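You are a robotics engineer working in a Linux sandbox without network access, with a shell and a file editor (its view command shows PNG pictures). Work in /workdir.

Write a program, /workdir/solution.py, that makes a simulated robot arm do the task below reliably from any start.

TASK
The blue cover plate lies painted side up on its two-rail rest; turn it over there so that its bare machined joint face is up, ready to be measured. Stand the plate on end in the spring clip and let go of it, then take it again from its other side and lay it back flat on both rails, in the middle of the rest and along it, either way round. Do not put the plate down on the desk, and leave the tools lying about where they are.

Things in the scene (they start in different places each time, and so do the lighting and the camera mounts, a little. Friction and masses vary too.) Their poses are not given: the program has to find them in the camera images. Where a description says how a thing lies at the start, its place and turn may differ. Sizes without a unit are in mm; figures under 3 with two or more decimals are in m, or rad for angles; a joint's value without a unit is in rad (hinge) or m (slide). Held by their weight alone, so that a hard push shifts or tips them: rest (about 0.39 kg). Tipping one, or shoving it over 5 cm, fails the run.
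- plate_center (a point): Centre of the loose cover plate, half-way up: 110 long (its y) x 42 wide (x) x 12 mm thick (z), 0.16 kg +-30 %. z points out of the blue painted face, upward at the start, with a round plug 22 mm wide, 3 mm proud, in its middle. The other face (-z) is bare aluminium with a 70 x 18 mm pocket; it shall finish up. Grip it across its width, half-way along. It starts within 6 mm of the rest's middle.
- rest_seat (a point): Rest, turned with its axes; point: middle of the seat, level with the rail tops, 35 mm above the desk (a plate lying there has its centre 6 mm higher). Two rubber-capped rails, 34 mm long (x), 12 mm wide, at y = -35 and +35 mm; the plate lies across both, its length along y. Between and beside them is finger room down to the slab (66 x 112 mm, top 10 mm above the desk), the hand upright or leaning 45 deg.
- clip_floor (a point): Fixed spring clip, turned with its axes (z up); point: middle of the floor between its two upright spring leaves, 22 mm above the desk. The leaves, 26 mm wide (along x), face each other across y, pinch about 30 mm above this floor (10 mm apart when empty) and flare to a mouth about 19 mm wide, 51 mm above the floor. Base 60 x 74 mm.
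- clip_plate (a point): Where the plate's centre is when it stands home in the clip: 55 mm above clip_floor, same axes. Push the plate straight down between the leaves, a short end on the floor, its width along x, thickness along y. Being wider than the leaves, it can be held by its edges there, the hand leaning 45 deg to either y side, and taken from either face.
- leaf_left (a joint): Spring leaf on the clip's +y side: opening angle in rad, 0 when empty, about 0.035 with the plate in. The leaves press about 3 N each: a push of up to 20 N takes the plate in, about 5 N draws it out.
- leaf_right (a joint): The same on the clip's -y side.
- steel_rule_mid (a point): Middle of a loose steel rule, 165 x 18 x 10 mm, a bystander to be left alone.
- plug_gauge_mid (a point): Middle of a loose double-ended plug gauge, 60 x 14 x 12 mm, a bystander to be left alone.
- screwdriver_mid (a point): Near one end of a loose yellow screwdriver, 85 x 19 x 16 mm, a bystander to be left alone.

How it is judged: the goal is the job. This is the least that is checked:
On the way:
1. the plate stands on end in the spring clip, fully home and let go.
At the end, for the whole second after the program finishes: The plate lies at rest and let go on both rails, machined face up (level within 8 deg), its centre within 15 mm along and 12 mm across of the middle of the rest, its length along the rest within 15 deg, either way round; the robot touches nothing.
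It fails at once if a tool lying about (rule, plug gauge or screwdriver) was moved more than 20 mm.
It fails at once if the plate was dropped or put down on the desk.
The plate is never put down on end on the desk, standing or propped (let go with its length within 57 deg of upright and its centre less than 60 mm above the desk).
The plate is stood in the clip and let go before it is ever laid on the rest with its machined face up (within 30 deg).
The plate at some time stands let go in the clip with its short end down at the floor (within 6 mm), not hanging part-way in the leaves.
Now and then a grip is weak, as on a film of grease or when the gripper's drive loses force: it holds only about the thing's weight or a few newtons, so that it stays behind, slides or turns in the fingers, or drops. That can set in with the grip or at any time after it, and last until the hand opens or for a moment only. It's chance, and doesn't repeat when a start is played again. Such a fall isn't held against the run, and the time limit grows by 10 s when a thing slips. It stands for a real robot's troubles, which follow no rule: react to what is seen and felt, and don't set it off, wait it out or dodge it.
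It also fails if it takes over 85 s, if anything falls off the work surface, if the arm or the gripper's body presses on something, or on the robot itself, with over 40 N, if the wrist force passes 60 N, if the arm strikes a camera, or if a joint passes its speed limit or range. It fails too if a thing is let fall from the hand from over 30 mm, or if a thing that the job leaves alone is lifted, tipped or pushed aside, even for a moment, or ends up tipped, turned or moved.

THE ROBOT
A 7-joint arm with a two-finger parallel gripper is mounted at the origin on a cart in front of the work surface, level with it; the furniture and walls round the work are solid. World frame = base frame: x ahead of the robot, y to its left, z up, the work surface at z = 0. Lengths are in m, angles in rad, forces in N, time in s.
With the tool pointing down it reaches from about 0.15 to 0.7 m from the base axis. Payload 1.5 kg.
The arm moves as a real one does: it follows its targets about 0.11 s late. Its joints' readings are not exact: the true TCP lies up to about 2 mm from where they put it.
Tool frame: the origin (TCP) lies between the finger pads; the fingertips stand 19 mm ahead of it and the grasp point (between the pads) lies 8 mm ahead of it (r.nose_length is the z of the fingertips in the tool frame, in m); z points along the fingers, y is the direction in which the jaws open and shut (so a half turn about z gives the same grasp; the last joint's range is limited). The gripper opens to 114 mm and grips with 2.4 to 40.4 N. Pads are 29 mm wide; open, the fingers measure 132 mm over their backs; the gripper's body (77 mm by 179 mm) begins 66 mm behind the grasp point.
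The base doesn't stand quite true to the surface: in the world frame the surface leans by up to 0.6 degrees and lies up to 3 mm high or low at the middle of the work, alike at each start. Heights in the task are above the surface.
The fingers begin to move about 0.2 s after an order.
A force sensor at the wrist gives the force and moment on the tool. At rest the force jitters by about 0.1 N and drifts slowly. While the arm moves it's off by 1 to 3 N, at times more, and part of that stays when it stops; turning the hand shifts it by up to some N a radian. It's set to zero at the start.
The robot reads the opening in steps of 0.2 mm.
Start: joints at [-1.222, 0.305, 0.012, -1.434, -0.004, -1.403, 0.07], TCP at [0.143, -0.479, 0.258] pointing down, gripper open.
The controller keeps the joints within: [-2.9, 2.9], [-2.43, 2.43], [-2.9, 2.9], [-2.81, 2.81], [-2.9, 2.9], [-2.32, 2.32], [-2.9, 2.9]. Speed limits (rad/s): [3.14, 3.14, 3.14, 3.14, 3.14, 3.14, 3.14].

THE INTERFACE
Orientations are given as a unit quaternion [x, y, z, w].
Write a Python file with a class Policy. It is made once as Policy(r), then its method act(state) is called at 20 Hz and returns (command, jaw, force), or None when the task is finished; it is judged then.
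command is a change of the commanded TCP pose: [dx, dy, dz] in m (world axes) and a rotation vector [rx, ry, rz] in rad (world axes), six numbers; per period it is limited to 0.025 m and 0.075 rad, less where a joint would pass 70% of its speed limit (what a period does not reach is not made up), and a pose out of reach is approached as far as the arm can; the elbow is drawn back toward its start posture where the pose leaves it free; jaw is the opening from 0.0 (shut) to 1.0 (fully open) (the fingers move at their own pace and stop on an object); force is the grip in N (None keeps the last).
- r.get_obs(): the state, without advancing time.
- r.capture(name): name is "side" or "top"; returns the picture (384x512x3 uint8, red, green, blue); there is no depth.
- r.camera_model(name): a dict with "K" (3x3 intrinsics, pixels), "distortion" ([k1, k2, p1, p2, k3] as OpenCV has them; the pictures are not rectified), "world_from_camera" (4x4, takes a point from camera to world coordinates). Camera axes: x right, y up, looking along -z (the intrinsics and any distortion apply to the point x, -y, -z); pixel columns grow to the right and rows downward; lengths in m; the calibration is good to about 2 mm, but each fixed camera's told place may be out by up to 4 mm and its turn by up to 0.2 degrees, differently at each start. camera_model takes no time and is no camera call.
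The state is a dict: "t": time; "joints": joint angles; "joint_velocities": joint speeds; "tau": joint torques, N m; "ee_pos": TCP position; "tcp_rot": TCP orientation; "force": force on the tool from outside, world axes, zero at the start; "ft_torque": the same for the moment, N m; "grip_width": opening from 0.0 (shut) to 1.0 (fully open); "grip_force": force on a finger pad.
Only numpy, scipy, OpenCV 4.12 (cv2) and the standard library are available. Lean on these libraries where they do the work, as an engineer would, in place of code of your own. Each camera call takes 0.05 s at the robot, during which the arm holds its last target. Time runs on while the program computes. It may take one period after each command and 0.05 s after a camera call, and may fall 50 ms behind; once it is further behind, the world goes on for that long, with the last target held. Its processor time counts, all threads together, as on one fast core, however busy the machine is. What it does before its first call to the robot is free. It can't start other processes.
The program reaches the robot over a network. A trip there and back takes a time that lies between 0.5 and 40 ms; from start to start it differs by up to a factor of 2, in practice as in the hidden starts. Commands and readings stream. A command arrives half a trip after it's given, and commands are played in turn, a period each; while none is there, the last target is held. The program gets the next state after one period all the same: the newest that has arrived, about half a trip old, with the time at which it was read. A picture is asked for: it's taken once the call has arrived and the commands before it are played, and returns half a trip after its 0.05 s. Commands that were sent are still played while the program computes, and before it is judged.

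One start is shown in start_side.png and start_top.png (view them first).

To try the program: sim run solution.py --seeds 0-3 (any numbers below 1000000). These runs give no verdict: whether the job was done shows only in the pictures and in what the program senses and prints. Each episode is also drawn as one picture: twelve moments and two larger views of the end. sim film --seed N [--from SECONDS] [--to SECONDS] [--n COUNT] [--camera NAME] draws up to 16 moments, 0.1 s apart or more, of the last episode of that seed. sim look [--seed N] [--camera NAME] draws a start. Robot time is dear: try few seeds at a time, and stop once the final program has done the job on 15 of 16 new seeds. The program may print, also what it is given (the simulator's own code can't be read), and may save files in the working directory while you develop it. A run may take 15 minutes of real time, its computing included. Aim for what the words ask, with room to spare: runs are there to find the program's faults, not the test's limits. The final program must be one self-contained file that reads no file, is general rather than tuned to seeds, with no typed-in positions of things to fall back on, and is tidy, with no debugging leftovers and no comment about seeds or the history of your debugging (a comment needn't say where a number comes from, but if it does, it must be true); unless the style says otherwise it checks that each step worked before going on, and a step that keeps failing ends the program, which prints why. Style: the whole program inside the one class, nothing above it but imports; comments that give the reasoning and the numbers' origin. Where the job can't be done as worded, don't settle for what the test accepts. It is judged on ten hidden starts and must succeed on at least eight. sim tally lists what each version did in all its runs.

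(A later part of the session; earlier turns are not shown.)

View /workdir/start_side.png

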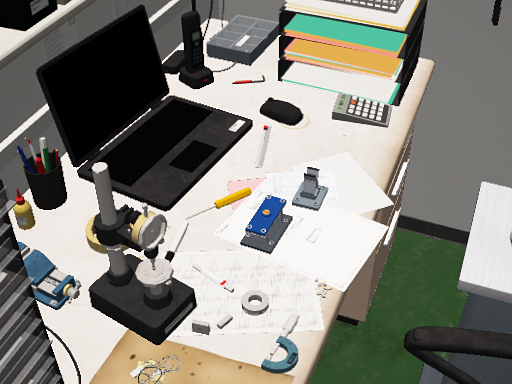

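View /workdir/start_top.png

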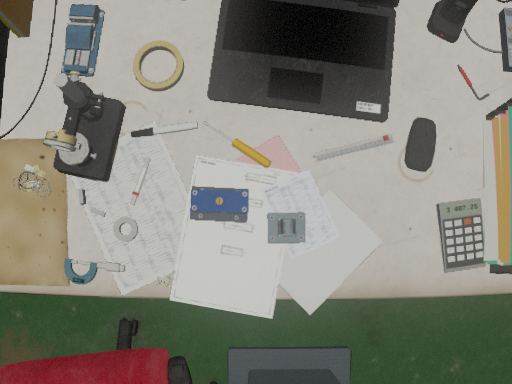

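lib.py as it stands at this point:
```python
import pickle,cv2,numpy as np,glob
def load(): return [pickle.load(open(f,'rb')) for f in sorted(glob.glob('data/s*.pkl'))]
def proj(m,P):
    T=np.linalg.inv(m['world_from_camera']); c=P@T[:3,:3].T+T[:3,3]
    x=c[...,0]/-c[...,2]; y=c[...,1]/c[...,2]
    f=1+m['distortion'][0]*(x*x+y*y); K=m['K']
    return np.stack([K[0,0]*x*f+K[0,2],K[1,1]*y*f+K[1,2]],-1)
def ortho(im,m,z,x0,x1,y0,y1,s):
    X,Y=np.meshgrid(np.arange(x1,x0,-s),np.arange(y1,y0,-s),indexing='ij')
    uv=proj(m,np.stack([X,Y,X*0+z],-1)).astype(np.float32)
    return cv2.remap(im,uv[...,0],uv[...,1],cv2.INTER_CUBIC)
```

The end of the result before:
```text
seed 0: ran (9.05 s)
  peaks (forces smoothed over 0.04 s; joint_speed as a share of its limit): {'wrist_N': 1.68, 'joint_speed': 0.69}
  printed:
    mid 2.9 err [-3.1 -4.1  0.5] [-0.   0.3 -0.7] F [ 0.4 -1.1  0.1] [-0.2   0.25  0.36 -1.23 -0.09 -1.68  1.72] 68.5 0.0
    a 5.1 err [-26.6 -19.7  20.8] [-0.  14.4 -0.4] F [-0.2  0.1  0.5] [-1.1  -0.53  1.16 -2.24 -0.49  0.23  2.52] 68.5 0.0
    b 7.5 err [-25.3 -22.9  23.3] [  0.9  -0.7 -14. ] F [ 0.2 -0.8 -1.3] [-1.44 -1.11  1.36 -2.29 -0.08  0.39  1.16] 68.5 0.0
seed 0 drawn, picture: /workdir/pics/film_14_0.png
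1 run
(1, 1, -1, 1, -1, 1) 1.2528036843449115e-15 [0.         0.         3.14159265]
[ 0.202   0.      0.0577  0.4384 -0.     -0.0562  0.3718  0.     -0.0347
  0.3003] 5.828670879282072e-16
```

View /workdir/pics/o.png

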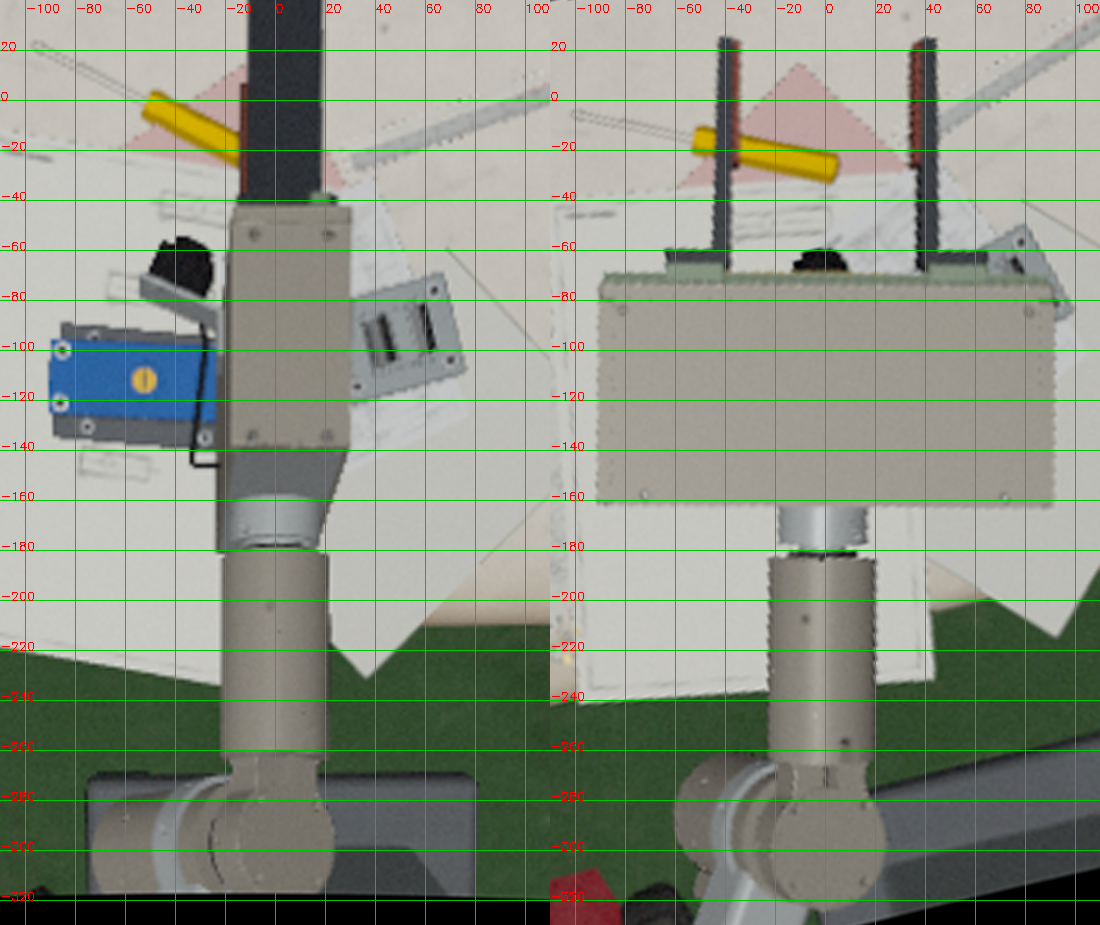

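```bash
cd /workdir; cat > solution.py <<'E'
import itertools

import cv2
import numpy as np
from scipy.optimize import least_squares
from scipy.spatial.transform import Rotation
from scipy.special import expit


class Policy:
    """Turns the cover plate over by way of the spring clip.

    The hand takes the plate leaning 45 deg and swings to 45 deg the other way,
    which stands the plate on end; a second such swing, begun from the plate's
    other face, lays it down turned over.

    The job is a loop: see where the plate is, plan one take-and-put, do it.
    A slip, a miss or a fall merely gives the next round another pose to start
    from.  The steps are generators that yield one command per period.

    Poses are 4x4 matrices in m, in the world as the top camera sees it.  That
    camera may be out by more than the 3.5 mm of play in the clip's mouth, so
    the held plate is lined up with the clip by sight, where the error cancels.
    The hand's pose is that of its grasp point.
    """

    PERIOD = 0.05
    UP = np.array([0.0, 0.0, 1.0])

    # From the task's description.
    PLATE_HALF = np.array([0.021, 0.055, 0.006])
    SLAB_HALF = np.array([0.033, 0.056, 0.005])
    REST_HEIGHT = 0.041      # centre of the plate lying on the rails
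    CLIP_HEIGHT = 0.077      # centre of the plate standing home in the clip
    CLIP_DEPTH = 0.051       # from the clip's mouth down to its floor
    GRASP_AHEAD = 0.008      # from the TCP to the grasp point
    FULL_OPENING = 0.114
    REACH = 0.7
    # The base's thickness is estimated from the pictures.
    CLIP_BASE_HALF = np.array([0.030, 0.037, 0.004])

    # Solids as (lowest corner, highest corner) in mm.  What the description
    # does not give was read off the pictures.
    REST_BOXES = [((-33, -56, 0), (33, 56, 10)),
                  ((-17, -41, 10), (17, -29, 35)),
                  ((-17, 29, 10), (17, 41, 35))]
    CLIP_BOXES = [((-30, -37, 0), (30, 37, 8)),
                  ((-18, -18, 8), (18, 18, 22)),
                  ((-13, -14, 22), (13, -7, 73)),
                  ((-13, 7, 22), (13, 14, 73))]
    HAND_BOXES = [((-22, -90, -170), (22, 90, -68)),      # body
                  ((-55, -15, -100), (-22, 15, -66)),     # camera bracket
                  ((-21, -21, -270), (21, 21, -170)),     # neck
                  ((-60, -60, -350), (60, 60, -260))]     # wrist

    # The plate's blue areas as (centre, half side, half side) in mm, the sides
    # ordered so that their cross product points outward: painted face, two
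    # long edges, two ends (the 3 mm next to the joint face are bare), pocket.
    BLUE_AREAS = [((0, 0, 6), (21, 0, 0), (0, 55, 0)),
                  ((21, 0, 1.5), (0, 55, 0), (0, 0, 4.5)),
                  ((-21, 0, 1.5), (0, 0, 4.5), (0, 55, 0)),
                  ((0, 55, 1.5), (0, 0, 4.5), (21, 0, 0)),
                  ((0, -55, 1.5), (21, 0, 0), (0, 0, 4.5)),
                  ((0, 0, -4.5), (0, 35, 0), (9, 0, 0))]
    # Bare spots in the painted face: the plug's brass and four bolt seats.
    BARE_SPOTS = [((0, 0, 9), (6, 0, 0), (0, 6, 0))] + [
        ((x, y, 6), (4, 0, 0), (0, 4, 0)) for x in (-14.5, 14.5) for y in (-47.5, 47.5)]

    # Arm, fitted to logged joint angles and TCP poses.
    SHOULDER = np.array([0.0, 0.0, 0.202])
    UPPER_ARM, FOREARM, WRIST_TO_GRASP = 0.438, 0.372, 0.308

    GRIP = 40.0              # the plate is solid metal: grip as hard as there is
    JAW_MARGIN = 0.030       # 15 mm a side, about twice the camera's worst error
    STANDOFF = 0.07          # along the fingers: takes them clear of the plate
    CARRY_HEIGHT = 0.155     # a hanging plate's end passes 27 mm over the clip
    TRAVEL_HEIGHT = 0.17     # empty fingers pass 20 mm over the standing plate
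    PARK = np.array([0.25, -0.25, 0.22])   # off the desk, out of both views
    BUMP = 15.0              # N; well over the sensor's error, well under harm
    ROUNDS = 7               # two if nothing goes wrong

    def __init__(self, r):
        self.r = r
        self.state = None
        self.jaw = 1.0
        self.held_width = None          # opening to expect while carrying
        self.bias = np.zeros(3)         # camera's world minus robot's world
        self.aim = None                 # where the commands so far lead
        self.rest = self.clip = None    # frames on the desk under their middles
        self.areas = self._quads(self.BLUE_AREAS + self.BARE_SPOTS)
        self.top, self.side = self._camera("top"), self._camera("side")
        self.steps = self._job()

    def act(self, state):
        self.state = state
        try:
            command = next(self.steps)
        except StopIteration:
            return None
        except RuntimeError as why:
            print(f"Stopped: {why}")
            return None
        return command, self.jaw, self.GRIP

    def _say(self, text):
        print(f"{self.state['t']:5.1f} s: {text}")

    # ------------------------------------------------------------------ job

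    def _job(self):
        plate = self._survey()
        stood = False
        for rounds_left in range(self.ROUNDS, -1, -1):
            if self._is_home(plate):
                self._say("the plate stands home in the clip, let go")
                stood = True
            if stood and self._is_laid(plate):
                self._say("the plate lies on the rest, machined face up")
                return
            if not rounds_left:
                raise RuntimeError(f"the plate is still not in place after {self.ROUNDS} tries")
            grip, goal = self._plan(plate, stood)
            if (yield from self._take(plate, grip)):
                plate = yield from self._put(grip, goal, stood)
            yield from self._let_go()
            plate = yield from self._find_again(plate)

    def _is_home(self, plate):
        """Upright in the clip, its end within 3 mm of the floor."""
        local = np.linalg.inv(self.clip) @ plate
        x, y, z = local[:3, 3]
        return (abs(x) < 0.012 and abs(y) < 0.006 and z < self.CLIP_HEIGHT + 0.003
                and abs(local[2, 1]) > np.cos(np.radians(6)))

    def _is_laid(self, plate):
        """Turned over on both rails, within about half of what is allowed."""
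        local = np.linalg.inv(self.rest) @ plate
        x, y, z = local[:3, 3]
        return (abs(x) < 0.006 and abs(y) < 0.008 and abs(z - self.REST_HEIGHT) < 0.005
                and local[2, 2] < -np.cos(np.radians(6))
                and abs(local[1, 1]) > np.cos(np.radians(7)))

    def _take(self, plate, grip):
        """Grip the plate and lift it; False if it did not come along."""
        hand = plate @ grip
        width = self._width_across(grip)
        self.jaw = (width + self.JAW_MARGIN) / self.FULL_OPENING
        if not (yield from self._travel(hand @ self._pose([0, 0, -self.STANDOFF]))):
            return False
        yield from self._settle()
        if not (yield from self._approach(hand)):
            return False
        for _ in range(2):
            yield from self._set_jaw(0.0)
            if abs(self._opening() - width) > 0.004:
                self._say("the fingers did not close on the plate")
                return False
            if self.state["grip_force"] > self.GRIP / 2:
                break
            self._say("the grip is weak: gripping again")
            yield from self._set_jaw(width + 0.006)
        else:
            return False
        self.held_width = width
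        return (yield from self._move(self._at_height(self.aim, self.CARRY_HEIGHT),
                                      speed=0.15, bump=2 * self.BUMP))

    def _approach(self, hand):
        """Slide the open fingers round the plate; False if they are blocked."""
        lowest = self._points(hand, self._hand_solids(0.0)[-1:])[:, 2].min()
        if lowest > 0.008:
            done = yield from self._move(hand, speed=0.12)
            yield from self._settle()
            return done
        # A fallen plate leaves the fingertips next to no room, and the desk's
        # height is only known to 3 mm: feel for it.
        if not (yield from self._move(self._raised(hand, 0.010), speed=0.12)):
            return False
        yield from self._settle()
        yield from self._press(hand, overtravel=0.006, force=3.0)
        yield from self._settle()
        return (yield from self._move(self._raised(self.aim, 0.0015)))

    def _put(self, grip, goal, stood):
        """Set the held plate down at goal; returns where it should be then."""
        for _ in range(2):
            if not (yield from self._move(self._at_height(goal @ grip, self.CARRY_HEIGHT))):
                if not self._holding():
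                    return goal
                yield from self._move(self._raised(self.aim, 0.03))
            for _ in range(3):
                grip = yield from self._line_up(grip, goal)
                if grip is None:
                    return goal
                if not self._reachable(goal @ grip, max_lean=75):
                    break
                if (yield from self._lower(grip, goal)):
                    return goal
                self._say("the plate met something too early: looking again")
                yield from self._move(self._raised(goal @ grip, self._hover(goal) + 0.01))
            else:
                raise RuntimeError("the plate is blocked on its way down")
            self._say("the plate has turned in the fingers: setting it down to take it anew")
            goal = self._refuge(grip, stood)
        raise RuntimeError("the plate keeps turning in the fingers")

    def _line_up(self, grip, goal):
        """Bring the plate over goal by sight; returns the grip seen, None if lost."""
        hover = self._raised(goal, self._hover(goal))
        tolerance = 0.001 if self._upright(goal) else 0.002
        ends = np.array([[0, y, 0, 1] for y in (-0.055, 0.055)]).T
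        for _ in range(4):
            yield from self._settle()
            if not self._holding():
                return None
            plate = self._see_held(grip)
            grip = np.linalg.inv(plate) @ self._hand()
            miss = np.abs((plate - hover) @ ends)
            if miss[:2].max() < tolerance and miss[2].max() < 0.003:
                break
            if not self._reachable(goal @ grip, max_lean=75):
                break
            # Straighten the plate before it comes down near the goal.
            target = hover @ grip
            if self._angle(target, self.aim) > np.radians(8):
                yield from self._move(self._at_height(target, target[2, 3] + 0.02))
            yield from self._move(target, speed=0.2)
        return grip

    def _lower(self, grip, goal):
        """Press the plate onto the rails or the clip's floor; False if blocked."""
        hand = goal @ grip
        if not self._upright(goal):
            felt = yield from self._press(hand, overtravel=0.006, force=4.0)
        else:
            # Until the end is 10 mm into the mouth, any real force is a leaf's tip.
            inside = self._raised(hand, self.CLIP_DEPTH - 0.010)
            if (yield from self._press(inside, overtravel=0.0, force=10.0, creep=False)):
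                return not self._holding()
            # The leaves may take 20 N; below their pinch, 10 N is the floor.
            felt = yield from self._press(hand, overtravel=0.007, force=10.0, early_force=25.0)
        if not felt:
            self._say("no support felt: the plate may have slid in the fingers")
        return True

    def _let_go(self):
        """Open and draw the fingers back along themselves."""
        width, self.held_width = self.held_width, None
        yield from self._set_jaw(max(width or 0.042, self._opening()) + self.JAW_MARGIN)
        yield from self._settle()
        if self.aim[2, 3] < self.CARRY_HEIGHT - 0.005:
            yield from self._move(self.aim @ self._pose([0, 0, -self.STANDOFF]), speed=0.2)
        yield from self._settle()

    # ------------------------------------------------------------- planning

    def _clip_goals(self):
        return [self.clip @ self._pose([0, 0, self.CLIP_HEIGHT], [0, 0, yaw])
                @ self._pose(turn=[pitch, 0, 0])
                for yaw in (0, np.pi) for pitch in (-np.pi / 2, np.pi / 2)]

    def _rest_goals(self, turned_over):
        return [self.rest @ self._pose([0, 0, self.REST_HEIGHT], [0, 0, yaw])
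                @ self._pose(turn=[0, np.pi * turned_over, 0]) for yaw in (0, np.pi)]

    def _plan(self, plate, stood):
        """The best grip (hand in the plate's frame) and goal pose of the plate."""
        # Once the plate has stood in the clip it goes to the rest, unless it
        # has fallen so that it needs the clip again.
        choices = [self._rest_goals(True)] * stood + [self._clip_goals(), self._rest_goals(False)]
        takes = []
        for grip, cost in self._grips(plate):
            hand = plate @ grip
            if self._reachable(hand) and self._clear(hand, self._width_across(grip)):
                turn = abs(self._wrist(hand)[1] - self.state["joints"][6])
                takes.append((grip, cost + self._strain(hand) + 0.1 * turn))
        for goals in choices:
            plans = []
            for (grip, cost), goal in itertools.product(takes, goals):
                hand = goal @ grip
                if self._reachable(hand):
                    turn = abs(self._wrist(hand)[1] - self._wrist(plate @ grip)[1])
                    plans.append((cost + self._put_cost(hand) + 0.1 * turn, grip, goal))
            for _, grip, goal in sorted(plans, key=lambda plan: plan[0]):
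                if self._clear(goal @ grip, self._width_across(grip)):
                    return grip, goal
        raise RuntimeError("the plate lies where the hand cannot take it")

    def _grips(self, plate):
        """Grips to consider, each with a cost for departing from the usual one."""
        across_width = self._pose(turn=[0, 0, np.pi / 2])
        across_thickness = self._pose(turn=[np.pi / 2, 0, 0])
        if abs(plate[2, 0]) < 0.7:
            # Half-way along, across the width; higher or further along only
            # to get at a plate that has fallen.
            jaws, alongs = across_width, (0.0, -0.02, 0.02)
        else:
            # Fallen on its long edge: by its faces, clear of plug and leaves.
            jaws, alongs = across_thickness, (-0.03, 0.03)
        for along, rise in itertools.product(alongs, (0.0, 0.007, 0.014)):
            place = self._pose(np.array([0, along, 0]) + rise * plate[2, :3])
            for angle, flip in itertools.product(np.radians(range(0, 360, 15)), (0, np.pi)):
                grip = place @ jaws @ self._pose(turn=[0, angle, 0]) @ self._pose(turn=[0, 0, flip])
                yield grip, 50 * (abs(along) + rise)

    def _refuge(self, grip, stood):
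        """A place to set down a plate that is held too askew for its goal."""
        goals = self._clip_goals() + self._rest_goals(False) + self._rest_goals(True) * stood
        goals = [goal for goal in goals if self._reachable(goal @ grip, max_lean=75)]
        if not goals:
            raise RuntimeError("the plate is held so that it cannot be set down")
        return min(goals, key=lambda goal: self._put_cost(goal @ grip))

    def _strain(self, hand):
        """Prefers an upright hand, and the last joint away from its stops."""
        return 3 * np.arccos(np.clip(-hand[2, 2], -1, 1)) ** 2 + max(abs(self._wrist(hand)[1]) - 2.2, 0)

    def _put_cost(self, hand):
        """Also keeps the hand from between the side camera and the plate."""
        toward_camera = self.side["eye"][:2] - hand[:2, 3]
        return self._strain(hand) + 1.0 * (hand[:2, 2] @ toward_camera < 0)

    def _wrist(self, hand):
        """Joints 6 and 7 with the elbow up, to a few tenths of a radian."""
        span = hand[:3, 3] - self.WRIST_TO_GRASP * hand[:3, 2] - self.SHOULDER
        length = np.linalg.norm(span)
        cosine = (self.FOREARM ** 2 + length ** 2 - self.UPPER_ARM ** 2) / (2 * self.FOREARM * length)
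        if cosine > 0.97:        # arm stretched out
            return np.pi, np.pi
        pitch = np.arccos(span[2] / length) + np.arccos(max(cosine, -1))
        forearm = Rotation.from_euler("ZY", [np.arctan2(span[1], span[0]), pitch]).as_matrix()
        wrist = forearm.T @ hand[:3, :3]
        return -np.arccos(wrist[2, 2]), np.arctan2(-wrist[2, 1], wrist[2, 0])

    def _reachable(self, hand, max_lean=62):
        if -hand[2, 2] < np.cos(np.radians(max_lean)):
            return False
        bend, roll = self._wrist(hand)
        return 0.2 < abs(bend) < 2.2 and abs(roll) < 2.8

    def _clear(self, hand, width):
        """The open hand misses desk, rest and clip, there and half-way drawn back."""
        points = self._points(hand, self._hand_solids(width + self.JAW_MARGIN))
        if points[:, 2].min() < -0.001:
            return False
        points = np.vstack([points, points - hand[:3, 2] * self.STANDOFF / 2])
        points = points[points[:, 2] < 0.08]
        for frame, low, high in self._fixture_solids():
            local = (points - frame[:3, 3]) @ frame[:3, :3]
            if np.all((local > low - 0.004) & (local < high + 0.004), axis=1).any():
                return False
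        return True

    def _hover(self, goal):
        """Height over the goal for the last look: 10 mm over the mouth, 15 over the rails."""
        return self.CLIP_DEPTH + 0.010 if self._upright(goal) else 0.015

    def _width_across(self, grip):
        return 2 * self.PLATE_HALF[np.argmax(np.abs(grip[:3, 1]))]

    # --------------------------------------------------------------- motion

    def _hand(self):
        tcp = self._pose(self.state["ee_pos"] + self.bias,
                         Rotation.from_quat(self.state["tcp_rot"]).as_rotvec())
        return tcp @ self._pose([0, 0, self.GRASP_AHEAD])

    def _opening(self):
        return self.state["grip_width"] * self.FULL_OPENING

    def _holding(self):
        return self.held_width is not None and self._opening() > self.held_width - 0.006

    def _step(self, hand):
        """The command that takes the aim to the given hand pose."""
        shift = hand[:3, 3] - self.aim[:3, 3] - self.GRASP_AHEAD * (hand[:3, 2] - self.aim[:3, 2])
        turn = Rotation.from_matrix(hand[:3, :3] @ self.aim[:3, :3].T).as_rotvec()
        self.aim = hand
        return np.concatenate([shift, turn])

    def _wait(self, seconds):
        for _ in range(round(seconds / self.PERIOD)):
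            yield np.zeros(6)

    def _settle(self):
        """Let the arm catch up (it is 0.11 s late), then aim from where it is."""
        yield from self._wait(0.3)
        self.aim = self._hand()

    def _set_jaw(self, opening):
        self.jaw = opening / self.FULL_OPENING
        yield from self._wait(0.35)          # the fingers start 0.2 s late
        for _ in range(30):
            before = self._opening()
            yield from self._wait(0.1)
            if abs(self._opening() - before) < 0.0005:
                return

    def _move(self, goal, speed=0.35, bump=BUMP):
        """A smooth straight move; False if it ends on a bump or a lost plate."""
        start = self.aim
        lean0, twist0 = self._lean_and_twist(start)
        lean1, twist1 = self._lean_and_twist(goal)
        # Twist the way round that keeps the last joint off its stops.
        swing = np.arctan2(goal[1, 3], goal[0, 3]) - np.arctan2(start[1, 3], start[0, 3])
        expected = swing - (self._wrist(goal)[1] - self._wrist(start)[1])
        twist1 += 2 * np.pi * np.round((expected - (twist1 - twist0)) / (2 * np.pi))
        distance = np.linalg.norm(goal[:3, 3] - start[:3, 3])
        angle = np.hypot(np.linalg.norm(lean1 - lean0), twist1 - twist0)
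        # The profile peaks at 1.5 times its mean; 1.3 rad/s is under the
        # 1.5 rad/s that commands may ask for, and 1.5 m/s^2 is gentle.
        seconds = max(1.5 * distance / speed, 1.5 * angle / 1.3, np.sqrt(6 * distance / 1.5), 0.15)
        force = np.array(self.state["force"])
        count = int(np.ceil(seconds / self.PERIOD))
        for u in np.arange(1, count + 1) / count:
            u = u * u * (3 - 2 * u)
            yield self._step(self._hand_pose(start[:3, 3] + u * (goal[:3, 3] - start[:3, 3]),
                                             lean0 + u * (lean1 - lean0),
                                             twist0 + u * (twist1 - twist0)))
            if self.held_width and not self._holding():
                self._say("the plate has slipped out of the fingers")
                return False
            if np.linalg.norm(self.state["force"] - force) > bump:
                self._say("the hand met something")
                # The aim runs ahead of the arm: take it back to unload the contact.
                here = self._hand()
                yield self._step(self._pose(here[:3, 3] - self.aim[:3, 3]) @ self.aim)
                return False
        return True

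    def _travel(self, goal):
        """Up, across and down again, clear of everything on the work area."""
        for hand in (self.aim, goal):
            if not (yield from self._move(self._at_height(hand, self.TRAVEL_HEIGHT))):
                return False
        return (yield from self._move(goal))

    def _press(self, hand, overtravel, force, early_force=None, creep=True):
        """Go straight down to hand until force is felt; False if none came.

        More than 4 mm above it early_force applies instead, if given.  The
        contact is eased afterwards so that nothing jumps when the hand opens.
        """
        zero = self.state["force"][2]
        for _ in range(160):
            miss = hand[:3, 3] - self._hand()[:3, 3]
            above, load = -miss[2], self.state["force"][2] - zero
            if load > (early_force if early_force and above > 0.004 else force):
                break
            if above < -overtravel or (self.held_width and not self._holding()):
                return False
            # The arm yields about 0.4 mm/N, so its lag adds some 5 N at 12 mm/s.
            speed = 0.012 if (creep and above < 0.010) or load > 8.0 else 0.035
            # Joint friction lets the arm wander a millimetre sideways: steer back.
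            yield self._step(self._pose([*(0.1 * miss[:2]), -speed * self.PERIOD]) @ self.aim)
        yield from self._wait(0.15)
        for _ in range(40):
            if self.state["force"][2] - zero < 4.5:
                break
            yield self._step(self._raised(self.aim, 0.0004))
        return True

    # --------------------------------------------------------------- vision

    def _camera(self, name):
        model = self.r.camera_model(name)
        K, world = np.array(model["K"]), np.array(model["world_from_camera"])
        maps = cv2.initUndistortRectifyMap(K, np.array(model["distortion"]), None, K,
                                           (512, 384), cv2.CV_32FC1)
        # A point's pixel, in the rectified picture, is along M (point - eye).
        return {"name": name, "maps": maps, "eye": world[:3, 3].copy(),
                "M": K @ np.diag([1.0, -1.0, -1.0]) @ world[:3, :3].T}

    def _look(self):
        """Take both pictures; only the plate's paint shows in their blue excess."""
        pictures = [self.r.capture(camera["name"]) for camera in (self.top, self.side)]
        for camera, picture in zip((self.top, self.side), pictures):
            rgb = cv2.remap(picture.astype(np.float32), *camera["maps"], cv2.INTER_LINEAR)
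            # The brighter pixels are desk and paper, and give the light's tint.
            sample = rgb[::4, ::4].reshape(-1, 3)
            white = np.median(sample[sample[:, 1] > np.percentile(sample[:, 1], 70)], axis=0)
            red, green, blue = cv2.split(rgb / white)
            camera["grey"] = (red + green + blue) / 3
            camera["blue"] = np.maximum(blue - (red + green) / 2, 0)
            camera["pure_blue"] = blue - np.maximum(red, green)    # without teal

    def _survey(self):
        """Find plate, rest and clip, and bring the two cameras into agreement."""
        self._look()
        middle, yaw = self._blue_patch(self.REST_HEIGHT + self.PLATE_HALF[2])
        guess = self._pose([*middle[:2], self.REST_HEIGHT], [0, 0, yaw])
        flat = [0.02, 0.02, 1e-5, 1e-4, 1e-4, 0.2]      # it starts level on the rails
        seen = []
        for camera in (self.top, self.side):
            u, v = self._project(camera, guess[:3, 3]).astype(int)
            camera["paint"] = np.percentile(camera["blue"][v - 12:v + 12, u - 12:u + 12], 85)
            plate, match, _ = self._fit_plate([camera], guess, flat, [])
            if match < 0.8:
                raise RuntimeError(f"the {camera['name']} camera does not show the plate on its rest")
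            seen.append(plate)
        plate = seen[0]
        # The truth lies between the cameras, nearer the one that looks down.
        difference = seen[1][:3, 3] - plate[:3, 3]
        self.side["eye"] -= difference
        self.bias = -0.4 * difference
        self.aim = self._hand()
        covers = [(plate, -self.PLATE_HALF, self.PLATE_HALF)]
        self.rest = self._fit_base(self._at_desk(plate), self.SLAB_HALF, covers)
        if self.rest is None:
            raise RuntimeError("the rest is not to be seen under the plate")
        self.clip = self._find_clip()
        return plate

    def _plan_view(self, image, height):
        """The top picture mapped onto a level plane, 2 mm a pixel, x along the columns."""
        scale, size = 0.002, round(self.REACH / 0.002)
        to_world = np.array([[scale, 0, 0], [0, scale, -self.REACH], [0, 0, height]])
        from_eye = to_world - np.outer(self.top["eye"], [0, 0, 1])
        view = cv2.warpPerspective(image, self.top["M"] @ from_eye, (size, 2 * size),
                                   flags=cv2.INTER_LINEAR | cv2.WARP_INVERSE_MAP)
        return view, to_world

    def _rectangle(self, contour, to_world):
        """Middle, yaw (the long side is y), half sides and fill of an outline."""
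        middle, sides, angle = cv2.minAreaRect(contour)
        yaw = np.radians(angle + 90 * (sides[0] > sides[1]))
        return (to_world @ [*middle, 1], (yaw + np.pi / 2) % np.pi - np.pi / 2,
                (np.sort(sides) + 1) * to_world[0, 0] / 2,
                cv2.contourArea(contour) / max(sides[0] * sides[1], 1))

    def _blue_patch(self, height):
        """Middle and yaw of the bluest thing within reach, if it is at that height."""
        view, to_world = self._plan_view(self.top["pure_blue"], height)
        view = cv2.GaussianBlur(view, (0, 0), 1.2)
        _, peak, _, where = cv2.minMaxLoc(view)
        contours, _ = cv2.findContours((view > peak / 2).astype(np.uint8),
                                       cv2.RETR_EXTERNAL, cv2.CHAIN_APPROX_SIMPLE)
        if peak < 0.1:
            raise RuntimeError("the plate is not to be seen")
        contour = max(contours, key=lambda c: cv2.pointPolygonTest(c, where, True))
        return self._rectangle(contour, to_world)[:2]

    def _find_clip(self):
        """The clip is the dark rectangle of its base's size with darker leaves in it."""
        view, to_world = self._plan_view(self.top["grey"], self.CLIP_BASE_HALF[2])
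        # Closing over 94 mm, the base's diagonal, leaves the desk's own shade.
        desk = cv2.morphologyEx(cv2.GaussianBlur(view, (0, 0), 1), cv2.MORPH_CLOSE, np.ones((47, 47)))
        found = []
        # Haze and tint vary the contrast; the wider opening cuts off tools lying against it.
        for level, opening in itertools.product((0.75, 0.82, 0.88), (3, 11)):
            dark = cv2.morphologyEx((view < level * desk).astype(np.uint8), cv2.MORPH_OPEN,
                                    cv2.getStructuringElement(cv2.MORPH_ELLIPSE, (opening, opening)))
            for contour in cv2.findContours(dark, cv2.RETR_EXTERNAL, cv2.CHAIN_APPROX_SIMPLE)[0]:
                middle, yaw, half, fill = self._rectangle(contour, to_world)
                error = np.abs(half - self.CLIP_BASE_HALF[:2]).max()
                if error < 0.004 and fill > 0.8:
                    found.append((error + 0.02 * (1 - fill), self._pose([*middle[:2], 0], [0, 0, yaw])))
        for _, guess in sorted(found, key=lambda item: item[0]):
            clip = self._fit_base(guess, self.CLIP_BASE_HALF, [])
            if clip is not None:
                return clip
        raise RuntimeError("the clip is not to be seen")

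    def _fit_base(self, frame, half, covers):
        """Fit a dark slab's outline in the top picture; None if it does not show."""
        corners = self._quads([((0, 0, half[2]), (half[0], 0, 0), (0, half[1], 0))], scale=1.0)
        for band in (5, 3):          # pixels either side of the outline
            outline = self._project(self.top, self._apply(frame, corners))
            mask = np.zeros(self.top["grey"].shape, np.uint8)
            cv2.polylines(mask, np.round(outline).astype(np.int32), True, 1, 2 * band)
            pixels = np.argwhere(mask)[:, ::-1]
            free = ~self._hidden(self.top, pixels, covers, np.inf, 0.003)
            if free.mean() < 0.4:
                return None
            pixels = pixels[free]
            grey = self.top["grey"][pixels[:, 1], pixels[:, 0]]

            def moved(x):
                return frame @ self._pose([x[0], x[1], 0], [0, 0, x[2]])

            def misfit(x):
                outline = self._project(self.top, self._apply(moved(x), corners))
                return x[3] + (x[4] - x[3]) * self._coverage(outline, pixels, 0.8)[0] - grey

            fit = least_squares(misfit, [0, 0, 0, *np.percentile(grey, [85, 15])], loss="soft_l1",
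                                f_scale=0.05, x_scale=[0.002, 0.002, 0.03, 0.1, 0.1], max_nfev=15)
            frame = moved(fit.x)
        contrast = fit.x[3] - fit.x[4]
        return frame if contrast > 0.1 and np.percentile(np.abs(fit.fun), 85) < 0.3 * contrast else None

    def _see_held(self, grip):
        """Pose of the plate in the hand, which may have slid or turned there."""
        self._look()
        hand = self._hand()
        expected = hand @ np.linalg.inv(grip)
        jaw_axis = np.argmax(np.abs(grip[:3, 1]))
        # Flat pads let it turn about the jaws' axis only.
        spread = np.array([0.02, 0.02, 0.02, 0.005, 0.005, 0.005])
        spread[3 + jaw_axis] = 0.2
        cameras = [self.top, self.side]
        plate, match, _ = self._fit_plate(cameras, expected, spread, self._solids())
        if match < 0.8:
            guesses = [hand @ self._pose(turn=[0, angle, 0]) @ np.linalg.inv(grip) @ self._pose([0, slide, 0])
                       for angle in np.radians([-60, -30, 0, 30, 60, 90]) for slide in (-0.02, 0.02)]
            plate, match = self._best_fit(guesses, spread)
            if match < 0.7:
                raise RuntimeError("the fingers hold something, but the plate is not to be seen there")
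        # The fingers centre the plate, so its offset along the jaws is the camera's error.
        error = hand[:3, 1] * (hand[:3, 1] @ (plate[:3, 3] - hand[:3, 3]))
        self.bias = self.bias + error
        self.aim = self._pose(error) @ self.aim
        return plate

    def _find_again(self, expected):
        """Pose of the plate after letting go, from a clear view if it is not as expected."""
        self._look()
        spread = [0.01, 0.01, 0.01, 0.05, 0.05, 0.05]
        plate, match, _ = self._fit_plate([self.top, self.side], expected, spread, self._solids())
        if match < 0.8 or self._angle(plate, expected) > np.radians(20):
            self._say("the plate is not where it should be: moving aside to look")
            _, twist = self._lean_and_twist(self.aim)
            parked = min((self._hand_pose(self.PARK, np.zeros(3), t) for t in (twist, twist - np.pi / 4)),
                         key=self._strain)
            yield from self._travel(parked)
            yield from self._settle()
            plate = self._search()
        # The rest is loose and may have been nudged.
        covers = self._hand_solids(self._opening(), self._hand())
        rest = self._fit_base(self.rest, self.SLAB_HALF, covers + [(plate, -self.PLATE_HALF, self.PLATE_HALF)])
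        if rest is not None:
            self.rest = rest
        return plate

    def _search(self):
        """Pose of the plate wherever and however it lies."""
        self._look()
        # The side camera tells where on the top camera's line of sight it is.
        middle, yaw = self._blue_patch(0.0)
        heights = np.linspace(0.0, 0.14, 57)
        line = middle + np.outer(heights / self.top["eye"][2], self.top["eye"] - middle)
        u, v = np.clip(self._project(self.side, line).T.round().astype(int), 0, [[511], [383]])
        weight = cv2.GaussianBlur(self.side["blue"], (0, 0), 2)[v, u] ** 3 + 1e-9
        middle = np.average(line, axis=0, weights=weight)
        guesses = [self._pose(middle, [0, 0, yaw]) @ self._pose(turn=[pitch, 0, 0]) @ self._pose(turn=[0, roll, 0])
                   for pitch, roll in np.radians([*itertools.product((0, -35, 35), (0, 180)), (0, 90), (0, -90)])]
        guesses += self._clip_goals()[:2]
        plate, match = self._best_fit(guesses, [0.05, 0.05, 0.05, 0.3, 0.15, 0.3])
        if match < 0.7:
            raise RuntimeError("the plate's pose cannot be made out")
        return plate

    def _best_fit(self, guesses, spread):
        """Fit every guess coarsely, and the two that explain most in full."""
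        cameras, solids = [self.top, self.side], self._solids()
        fits = [self._fit_plate(cameras, guess, spread, solids, steps=(4, 2)) for guess in guesses]
        fits = [self._fit_plate(cameras, fit[0], spread, solids, steps=(1,))
                for fit in sorted(fits, key=lambda fit: -fit[2])[:2]]
        return max(fits, key=lambda fit: fit[2])[:2]

    def _fit_plate(self, cameras, guess, spread, solids, steps=(3, 2, 1)):
        """Move a drawing of the plate's paint onto the pictures, coarse to fine.

        spread is how far the plate may be from guess, along and about its own
        axes.  Returns the pose, the share of the blue round it that the drawing
        explains, and the amount explained, in pixels.
        """
        x = np.zeros(6)
        for step in steps:
            pose = guess @ self._pose(x[:3], x[3:])
            samples = [self._sample(camera, pose, solids, step) for camera in cameras]

            def misfit(x):
                pose = guess @ self._pose(x[:3], x[3:])
                return np.concatenate([self._paint_misfit(pose, *sample) for sample in samples]
                                      + [0.3 * x / spread])

            fit = least_squares(misfit, x, x_scale=np.minimum(spread, [0.002] * 3 + [0.05] * 3) * step,
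                                method="lm", ftol=3e-3, max_nfev=10)
            x = fit.x
        blue = sum(np.sum(sample[2] ** 2) for sample in samples)
        explained = blue - np.sum(fit.fun[:-6] ** 2)
        # A few stray blue pixels are no plate: the 20 keeps their share low.
        return guess @ self._pose(x[:3], x[3:]), explained / (blue + 20 / step ** 2), explained

    def _sample(self, camera, pose, solids, step):
        """Every step-th pixel round the plate: its blue, and how freely it is seen."""
        corners = self._project(camera, self._apply(pose, self.areas[:6].reshape(-1, 3)))
        low = np.clip(corners.min(0) - 4 * step, 0, [500, 372]).astype(int)
        high = np.clip(corners.max(0) + 4 * step + 1, low + 8, [512, 384]).astype(int)
        grid = np.stack(np.meshgrid(np.arange(low[0], high[0]), np.arange(low[1], high[1])), -1)
        pixels = grid.reshape(-1, 2)
        depth, _ = self._ray_span(camera, pixels, pose, -self.PLATE_HALF, self.PLATE_HALF)
        free = 1.0 - self._hidden(camera, pixels, solids, depth, 0.002).reshape(grid.shape[:2])
        blue = camera["blue"][low[1]:high[1], low[0]:high[0]] / camera["paint"] * free
        if step > 1:
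            blue, free = (cv2.GaussianBlur(image, (0, 0), 0.7 * step) for image in (blue, free))
        blur = np.hypot(0.7, 0.7 * step * (step > 1))      # the lens's and ours
        return (camera, grid[::step, ::step].reshape(-1, 2), blue[::step, ::step].ravel(),
                free[::step, ::step].ravel(), blur)

    def _paint_misfit(self, pose, camera, pixels, blue, free, blur):
        """Drawn minus seen blue; each face's shade is fitted, as the light varies."""
        quads = self._apply(pose, self.areas)
        facing = np.einsum("ij,ij->i", np.cross(quads[:, 1] - quads[:, 0], quads[:, 3] - quads[:, 0]),
                           camera["eye"] - quads[:, 0]) > 0
        facing[6:] = facing[0]
        drawn = self._coverage(self._project(camera, quads[facing]), pixels, blur) * free
        if facing[0]:
            spots = len(self.BARE_SPOTS)
            drawn[0] = np.maximum(drawn[0] - drawn[-spots:].sum(0), 0)
            drawn = drawn[:-spots]
        shades = np.linalg.solve(drawn @ drawn.T + np.eye(len(drawn)), drawn @ blue + 0.8)
        return np.clip(shades, 0.4, 1.3) @ drawn - blue

    @staticmethod
    def _coverage(quads, pixels, blur):
        """How much of each pixel each quadrilateral covers, seen with that blur."""
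        edges = np.roll(quads, -1, axis=1) - quads
        sense = np.sign(edges[:, 0, 0] * edges[:, 1, 1] - edges[:, 0, 1] * edges[:, 1, 0])
        inward = edges[..., ::-1] * [-1, 1] * sense[:, None, None]
        inward /= np.linalg.norm(inward, axis=2, keepdims=True) + 1e-9
        inside = inward @ pixels.T - np.sum(inward * quads, axis=2, keepdims=True)
        inside = expit(1.7 / blur * inside)        # close to a Gaussian edge
        return np.prod(np.maximum(inside[:, :2] + inside[:, 2:] - 1, 0), axis=1)

    def _hidden(self, camera, pixels, solids, depth, margin):
        """Which pixels look at one of the solids nearer than depth."""
        hidden = np.zeros(len(pixels), bool)
        for frame, low, high in solids:
            enter, leave = self._ray_span(camera, pixels, frame, low - margin, high + margin)
            hidden |= (enter < leave) & (enter + 2 * margin < depth)
        return hidden

    @staticmethod
    def _ray_span(camera, pixels, frame, low, high):
        """Depths at which the pixels' rays enter and leave a box (crossed if they miss)."""
        rays = frame[:3, :3].T @ np.linalg.inv(camera["M"]) @ np.vstack([pixels.T, np.ones(len(pixels))])
        eye = frame[:3, :3].T @ (camera["eye"] - frame[:3, 3])
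        depths = (np.array([low, high]) - eye)[..., None] / (rays + 1e-12)
        return depths.min(0).max(0), depths.max(0).min(0)

    @staticmethod
    def _project(camera, points):
        image = (points - camera["eye"]) @ camera["M"].T
        return image[..., :2] / image[..., 2:]

    # ------------------------------------------------------------- geometry

    def _solids(self):
        return self._fixture_solids() + self._hand_solids(self._opening(), self._hand())

    def _fixture_solids(self):
        return [(frame, *np.array(box) / 1000)
                for frame, boxes in ((self.rest, self.REST_BOXES), (self.clip, self.CLIP_BOXES))
                for box in boxes]

    def _hand_solids(self, opening, hand=None):
        y = 500 * opening
        fingers = [((-14.5, near, -68), (14.5, near + 9, 11)) for near in (y, -y - 9)]
        return [(hand, *np.array(box) / 1000) for box in self.HAND_BOXES + fingers]

    def _points(self, frame, solids):
        """Points filling the solids, at most 12 mm apart: less than a rail is wide."""
        grids = [np.meshgrid(*(np.linspace(a, b, int((b - a) / 0.012) + 2) for a, b in zip(low, high)))
                 for _, low, high in solids]
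        return self._apply(frame, np.vstack([np.stack(grid, -1).reshape(-1, 3) for grid in grids]))

    @staticmethod
    def _quads(rectangles, scale=0.001):
        signs = np.array([[1, -1, -1], [1, 1, -1], [1, 1, 1], [1, -1, 1]])
        return signs @ np.array(rectangles, float) * scale

    @staticmethod
    def _pose(place=(0, 0, 0), turn=(0, 0, 0)):
        pose = np.eye(4)
        pose[:3, :3] = cv2.Rodrigues(np.array(turn, float))[0]
        pose[:3, 3] = place
        return pose

    @staticmethod
    def _apply(pose, points):
        return points @ pose[:3, :3].T + pose[:3, 3]

    @staticmethod
    def _angle(a, b):
        return Rotation.from_matrix(a[:3, :3].T @ b[:3, :3]).magnitude()

    @staticmethod
    def _upright(plate):
        return abs(plate[2, 1]) > 0.7

    def _raised(self, pose, by):
        return self._pose(by * self.UP) @ pose

    def _at_height(self, pose, least):
        return self._raised(pose, max(least - pose[2, 3], 0))

    def _at_desk(self, pose):
        return self._raised(pose, -pose[2, 3])

    def _hand_pose(self, place, lean, twist):
        """A hand pointing down, twisted about the vertical, then leant (a rotation vector)."""
        return self._pose(place, lean) @ self._pose(turn=twist * self.UP) @ self._pose(turn=[np.pi, 0, 0])

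    def _lean_and_twist(self, hand):
        axis = np.cross(-self.UP, hand[:3, 2])
        lean = axis / np.sinc(np.arccos(np.clip(-hand[2, 2], -1, 1)) / np.pi)
        upright = self._pose(turn=-lean) @ hand
        return lean, np.arctan2(upright[1, 0], upright[0, 0])
E
cat > off.py <<'E'
from lib import *
import time, sys
from solution import Policy
from scipy.spatial.transform import Rotation as R
np.set_printoptions(suppress=True,precision=1,linewidth=170)
class Fake:
    def __init__(s,d): s.d=d
    def capture(s,n): return s.d[n]
    def camera_model(s,n): return s.d[n+'_m']
def show(T): return '%s %s'%(T[:3,3]*1e3,R.from_matrix(T[:3,:3]).as_euler('ZXY',degrees=True))
if __name__=='__main__':
  for d in load():
    p=Policy(Fake(d)); p.state=d['obs']; t=time.process_time()
    pl=p._survey(); t1=time.process_time()
    g,goal=p._plan(pl,False); t2=time.process_time()
    print(show(pl),'rest',show(np.linalg.inv(p.rest)@pl),'clip',show(p.clip),p.bias*1e3,round(t1-t,2),round(t2-t1,2))
    print('    ',np.array(p._wrist(pl@g)),np.array(p._wrist(goal@g)),(pl@g)[:3,2],(goal@g)[:3,2],g[:3,3])
  log,sn=pickle.load(open('data/ex1.pkl','rb'))
  p=Policy(Fake(sn[0])); p.state=sn[0]['obs']; pl=p._survey()
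  for d in sn[1:]:
    p.r.d=d; p.state=d['obs']; t=time.process_time()
    try: s=show(p._search())
    except RuntimeError as e: s=e
    print(d['tag'],s,'hand',p._hand()[:3,3]*1e3,np.array(p._wrist(p._hand())),d['obs']['joints'][5:],round(time.process_time()-t,2))
E
python3 -W ignore off.py
```

```text
[491.  130.8  41. ] [-3. -0. -0.] rest [ 2.8  3.5 41. ] [2.4 0.  0. ] clip [514.4 -16.1   0. ] [15.2  0.   0. ] [ 3.  -4.1  0. ] 0.17 0.15
     [-1.5 -0.7] [-1.5 -2.4] [-0.  -0.7 -0.7] [-0.2  0.7 -0.7] [0. 0. 0.]
[529.1  -4.2  41. ] [20.2  0.   0. ] rest [-2.8  3.3 41. ] [-1.2  0.   0. ] clip [503.1 236.5   0. ] [6. 0. 0.] [-0.5  2.1 -0. ] 0.17 0.15
     [-1.  -0.8] [-1.1 -2.2] [ 0.2 -0.7 -0.7] [-0.1  0.7 -0.7] [0. 0. 0.]
[433.1 138.2  41. ] [-3.5 -0.  -0. ] rest [ 1.3  0.9 41. ] [-0.4  0.   0. ] clip [521.1  41.8   0. ] [-4.5  0.   0. ] [-0.1 -3.8  0. ] 0.15 0.12
     [-1.4 -0.6] [-1.2 -2.3] [-0.  -0.7 -0.7] [ 0.1  0.7 -0.7] [0. 0. 0.]
[489.  -32.7  41. ] [10.5  0.   0. ] rest [-2.  -0.7 41. ] [-0.4  0.   0. ] clip [484.6 217.8   0. ] [-0.7  0.   0. ] [-0.1  0.4  0. ] 0.15 0.15
     [-1.1 -0.7] [-1.  -2.2] [ 0.1 -0.7 -0.7] [ 0.   0.7 -0.7] [0. 0. 0.]
[481.7 191.3  41. ] [-4.1 -0.   0. ] rest [ 0.6  4.2 41. ] [-0.2  0.   0. ] clip [545.5  -1.3   0. ] [-0.  0.  0.] [-1.2  0.8  0. ] 0.19 0.15
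     [-1.6 -0.6] [-1.3 -2.3] [-0.1 -0.7 -0.7] [ 0.   0.7 -0.7] [0. 0. 0.]
[491.  -71.4  41. ] [1.8 0.  0. ] rest [ 3.3  2.6 41. ] [-0.6  0.   0. ] clip [501.1 157.4   0. ] [-4.6  0.   0. ] [ 0.2 -1.3  0. ] 0.17 0.15
     [-1.1 -0.7] [-1.  -2.3] [ 0.  -0.7 -0.7] [ 0.1  0.7 -0.7] [0. 0. 0.]
[479.1   1.7  41. ] [-0.7  0.   0. ] rest [-0.  -1.7 41. ] [-1.6  0.   0. ] clip [437.7 158.1   0. ] [18.1  0.   0. ] [ 0.4 -2.7  0. ] 0.17 0.14
     [-1.2 -0.7] [-1.3 -2.4] [-0.  -0.7 -0.7] [-0.2  0.7 -0.7] [0. 0. 0.]
[468.8 157.8  41. ] [ 1.9 -0.  -0. ] rest [-2.  -5.2 41. ] [-3.3  0.   0. ] clip [513.9  -0.5   0. ] [4. 0. 0.] [-0.2 -1.1  0. ] 0.14 0.12
     [-1.4 -0.6] [-1.4 -2.4] [ 0.  -0.7 -0.7] [-0.   0.7 -0.7] [0. 0. 0.]
[446.8 150.4  41. ] [14.7  0.  -0. ] rest [ 0.3 -2.8 41. ] [-2.4  0.   0. ] clip [463.  -33.4   0. ] [4.9 0.  0. ] [-0.   0.3  0. ] 0.12 0.12
     [-1.3 -0.7] [-1.4 -2.5] [ 0.2 -0.7 -0.7] [-0.1  0.7 -0.7] [0. 0. 0.]
[457.6  -8.   41. ] [13.1  0.  -0. ] rest [ 0.2  0.5 41. ] [-3.4  0.   0. ] clip [513.8 207.9   0. ] [20.5  0.   0. ] [ 1.3 -3.3  0. ] 0.12 0.12
     [-1.1 -0.7] [-1.3 -2.3] [ 0.2 -0.7 -0.7] [-0.2  0.7 -0.7] [0. 0. 0.]
[542.3 132.   41. ] [-1. -0.  0.] rest [ 3.1  3.3 41. ] [0.5 0.  0. ] clip [535.8 -10.4   0. ] [18.5  0.   0. ] [ 0.9 -3.   0. ] 0.15 0.11
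     [-1.5 -0.8] [-1.6 -2.4] [-0.  -0.7 -0.7] [-0.2  0.7 -0.7] [0. 0. 0.]
[418.8 173.5  41. ] [-3.8 -0.  -0. ] rest [ 1.5 -1.4 41. ] [1.2 0.  0. ] clip [420.8  26.3   0. ] [-1.8  0.   0. ] [-4.8 -0.2  0. ] 0.14 0.12
     [-1.5 -0.5] [-1.2 -2.5] [-0.  -0.7 -0.7] [ 0.   0.7 -0.7] [0. 0. 0.]
hover [490.8 130.7  40.8] [-2.7  0.9  3.2] hand [492.1 126.  141.2] [-1.2  1. ] [-1.1  1.1] 0.56
down [490.8 130.7  40.8] [-2.6  0.8  3.2] hand [491.9 126.1  41.2] [-1.1  0.8] [-1.  1.] 0.6
closed [492.1 130.2  41.2] [-2.6  0.8  2.4] hand [492.  125.9  40.9] [-1.1  0.8] [-1.  1.] 0.6
lift [491.4 130.3 160.3] [-2.3  0.8  2.5] hand [491.3 126.1 160.4] [-1.2  1. ] [-1.2  1.2] 0.7
over [510.3 -21.3 120. ] [-48.1  82.7  62.3] hand [515.  -20.1 139.5] [-1.2  2.2] [-1.1  2.2] 0.69
ins [518.6 -25.9  21.1] [154.7 -88.9 139.8] hand [515.6 -21.2  75.2] [-1.1  2.3] [-1.   2.3] 0.74
back [516.  -17.5  65.4] [ 19.9 -89.1   4.6] hand [501.2  27.7 119.5] [-1.2  2.2] [-1.1  2.2] 0.71
up the plate is not to be seen hand [513.8 -20.1 172. ] [-1.2  1.3] [-1.2  1.3] 0.02
other [516.2 -16.5  74.9] [ 43.9 -89.3  28.4] hand [528.6 -67.7 120.8] [-1.7  0.8] [-1.6  0.9] 0.63
closed2 [514.8 -15.6  75. ] [-151.1  -89.2 -166.7] hand [515.1 -19.5  71.1] [-1.5  0.7] [-1.5  0.9] 0.56
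drawn [514.8 -16.7 173.3] [ 23.7  88.3 171.3] hand [514.8 -19.8 171.1] [-1.7  0.8] [-1.6  1. ] 0.93
over2 [491.9 132.9  64.1] [  -3.4   -1.7 -169.9] hand [492.4 126.4  61.7] [-1.5  2.5] [-1.4  2.5] 0.71
end [491.9 132.3  42.5] [  -2.9    0.3 -173.4] hand [495.3 196.5 161. ] [-1.8  2.4] [-1.7  2.4] 0.57
```

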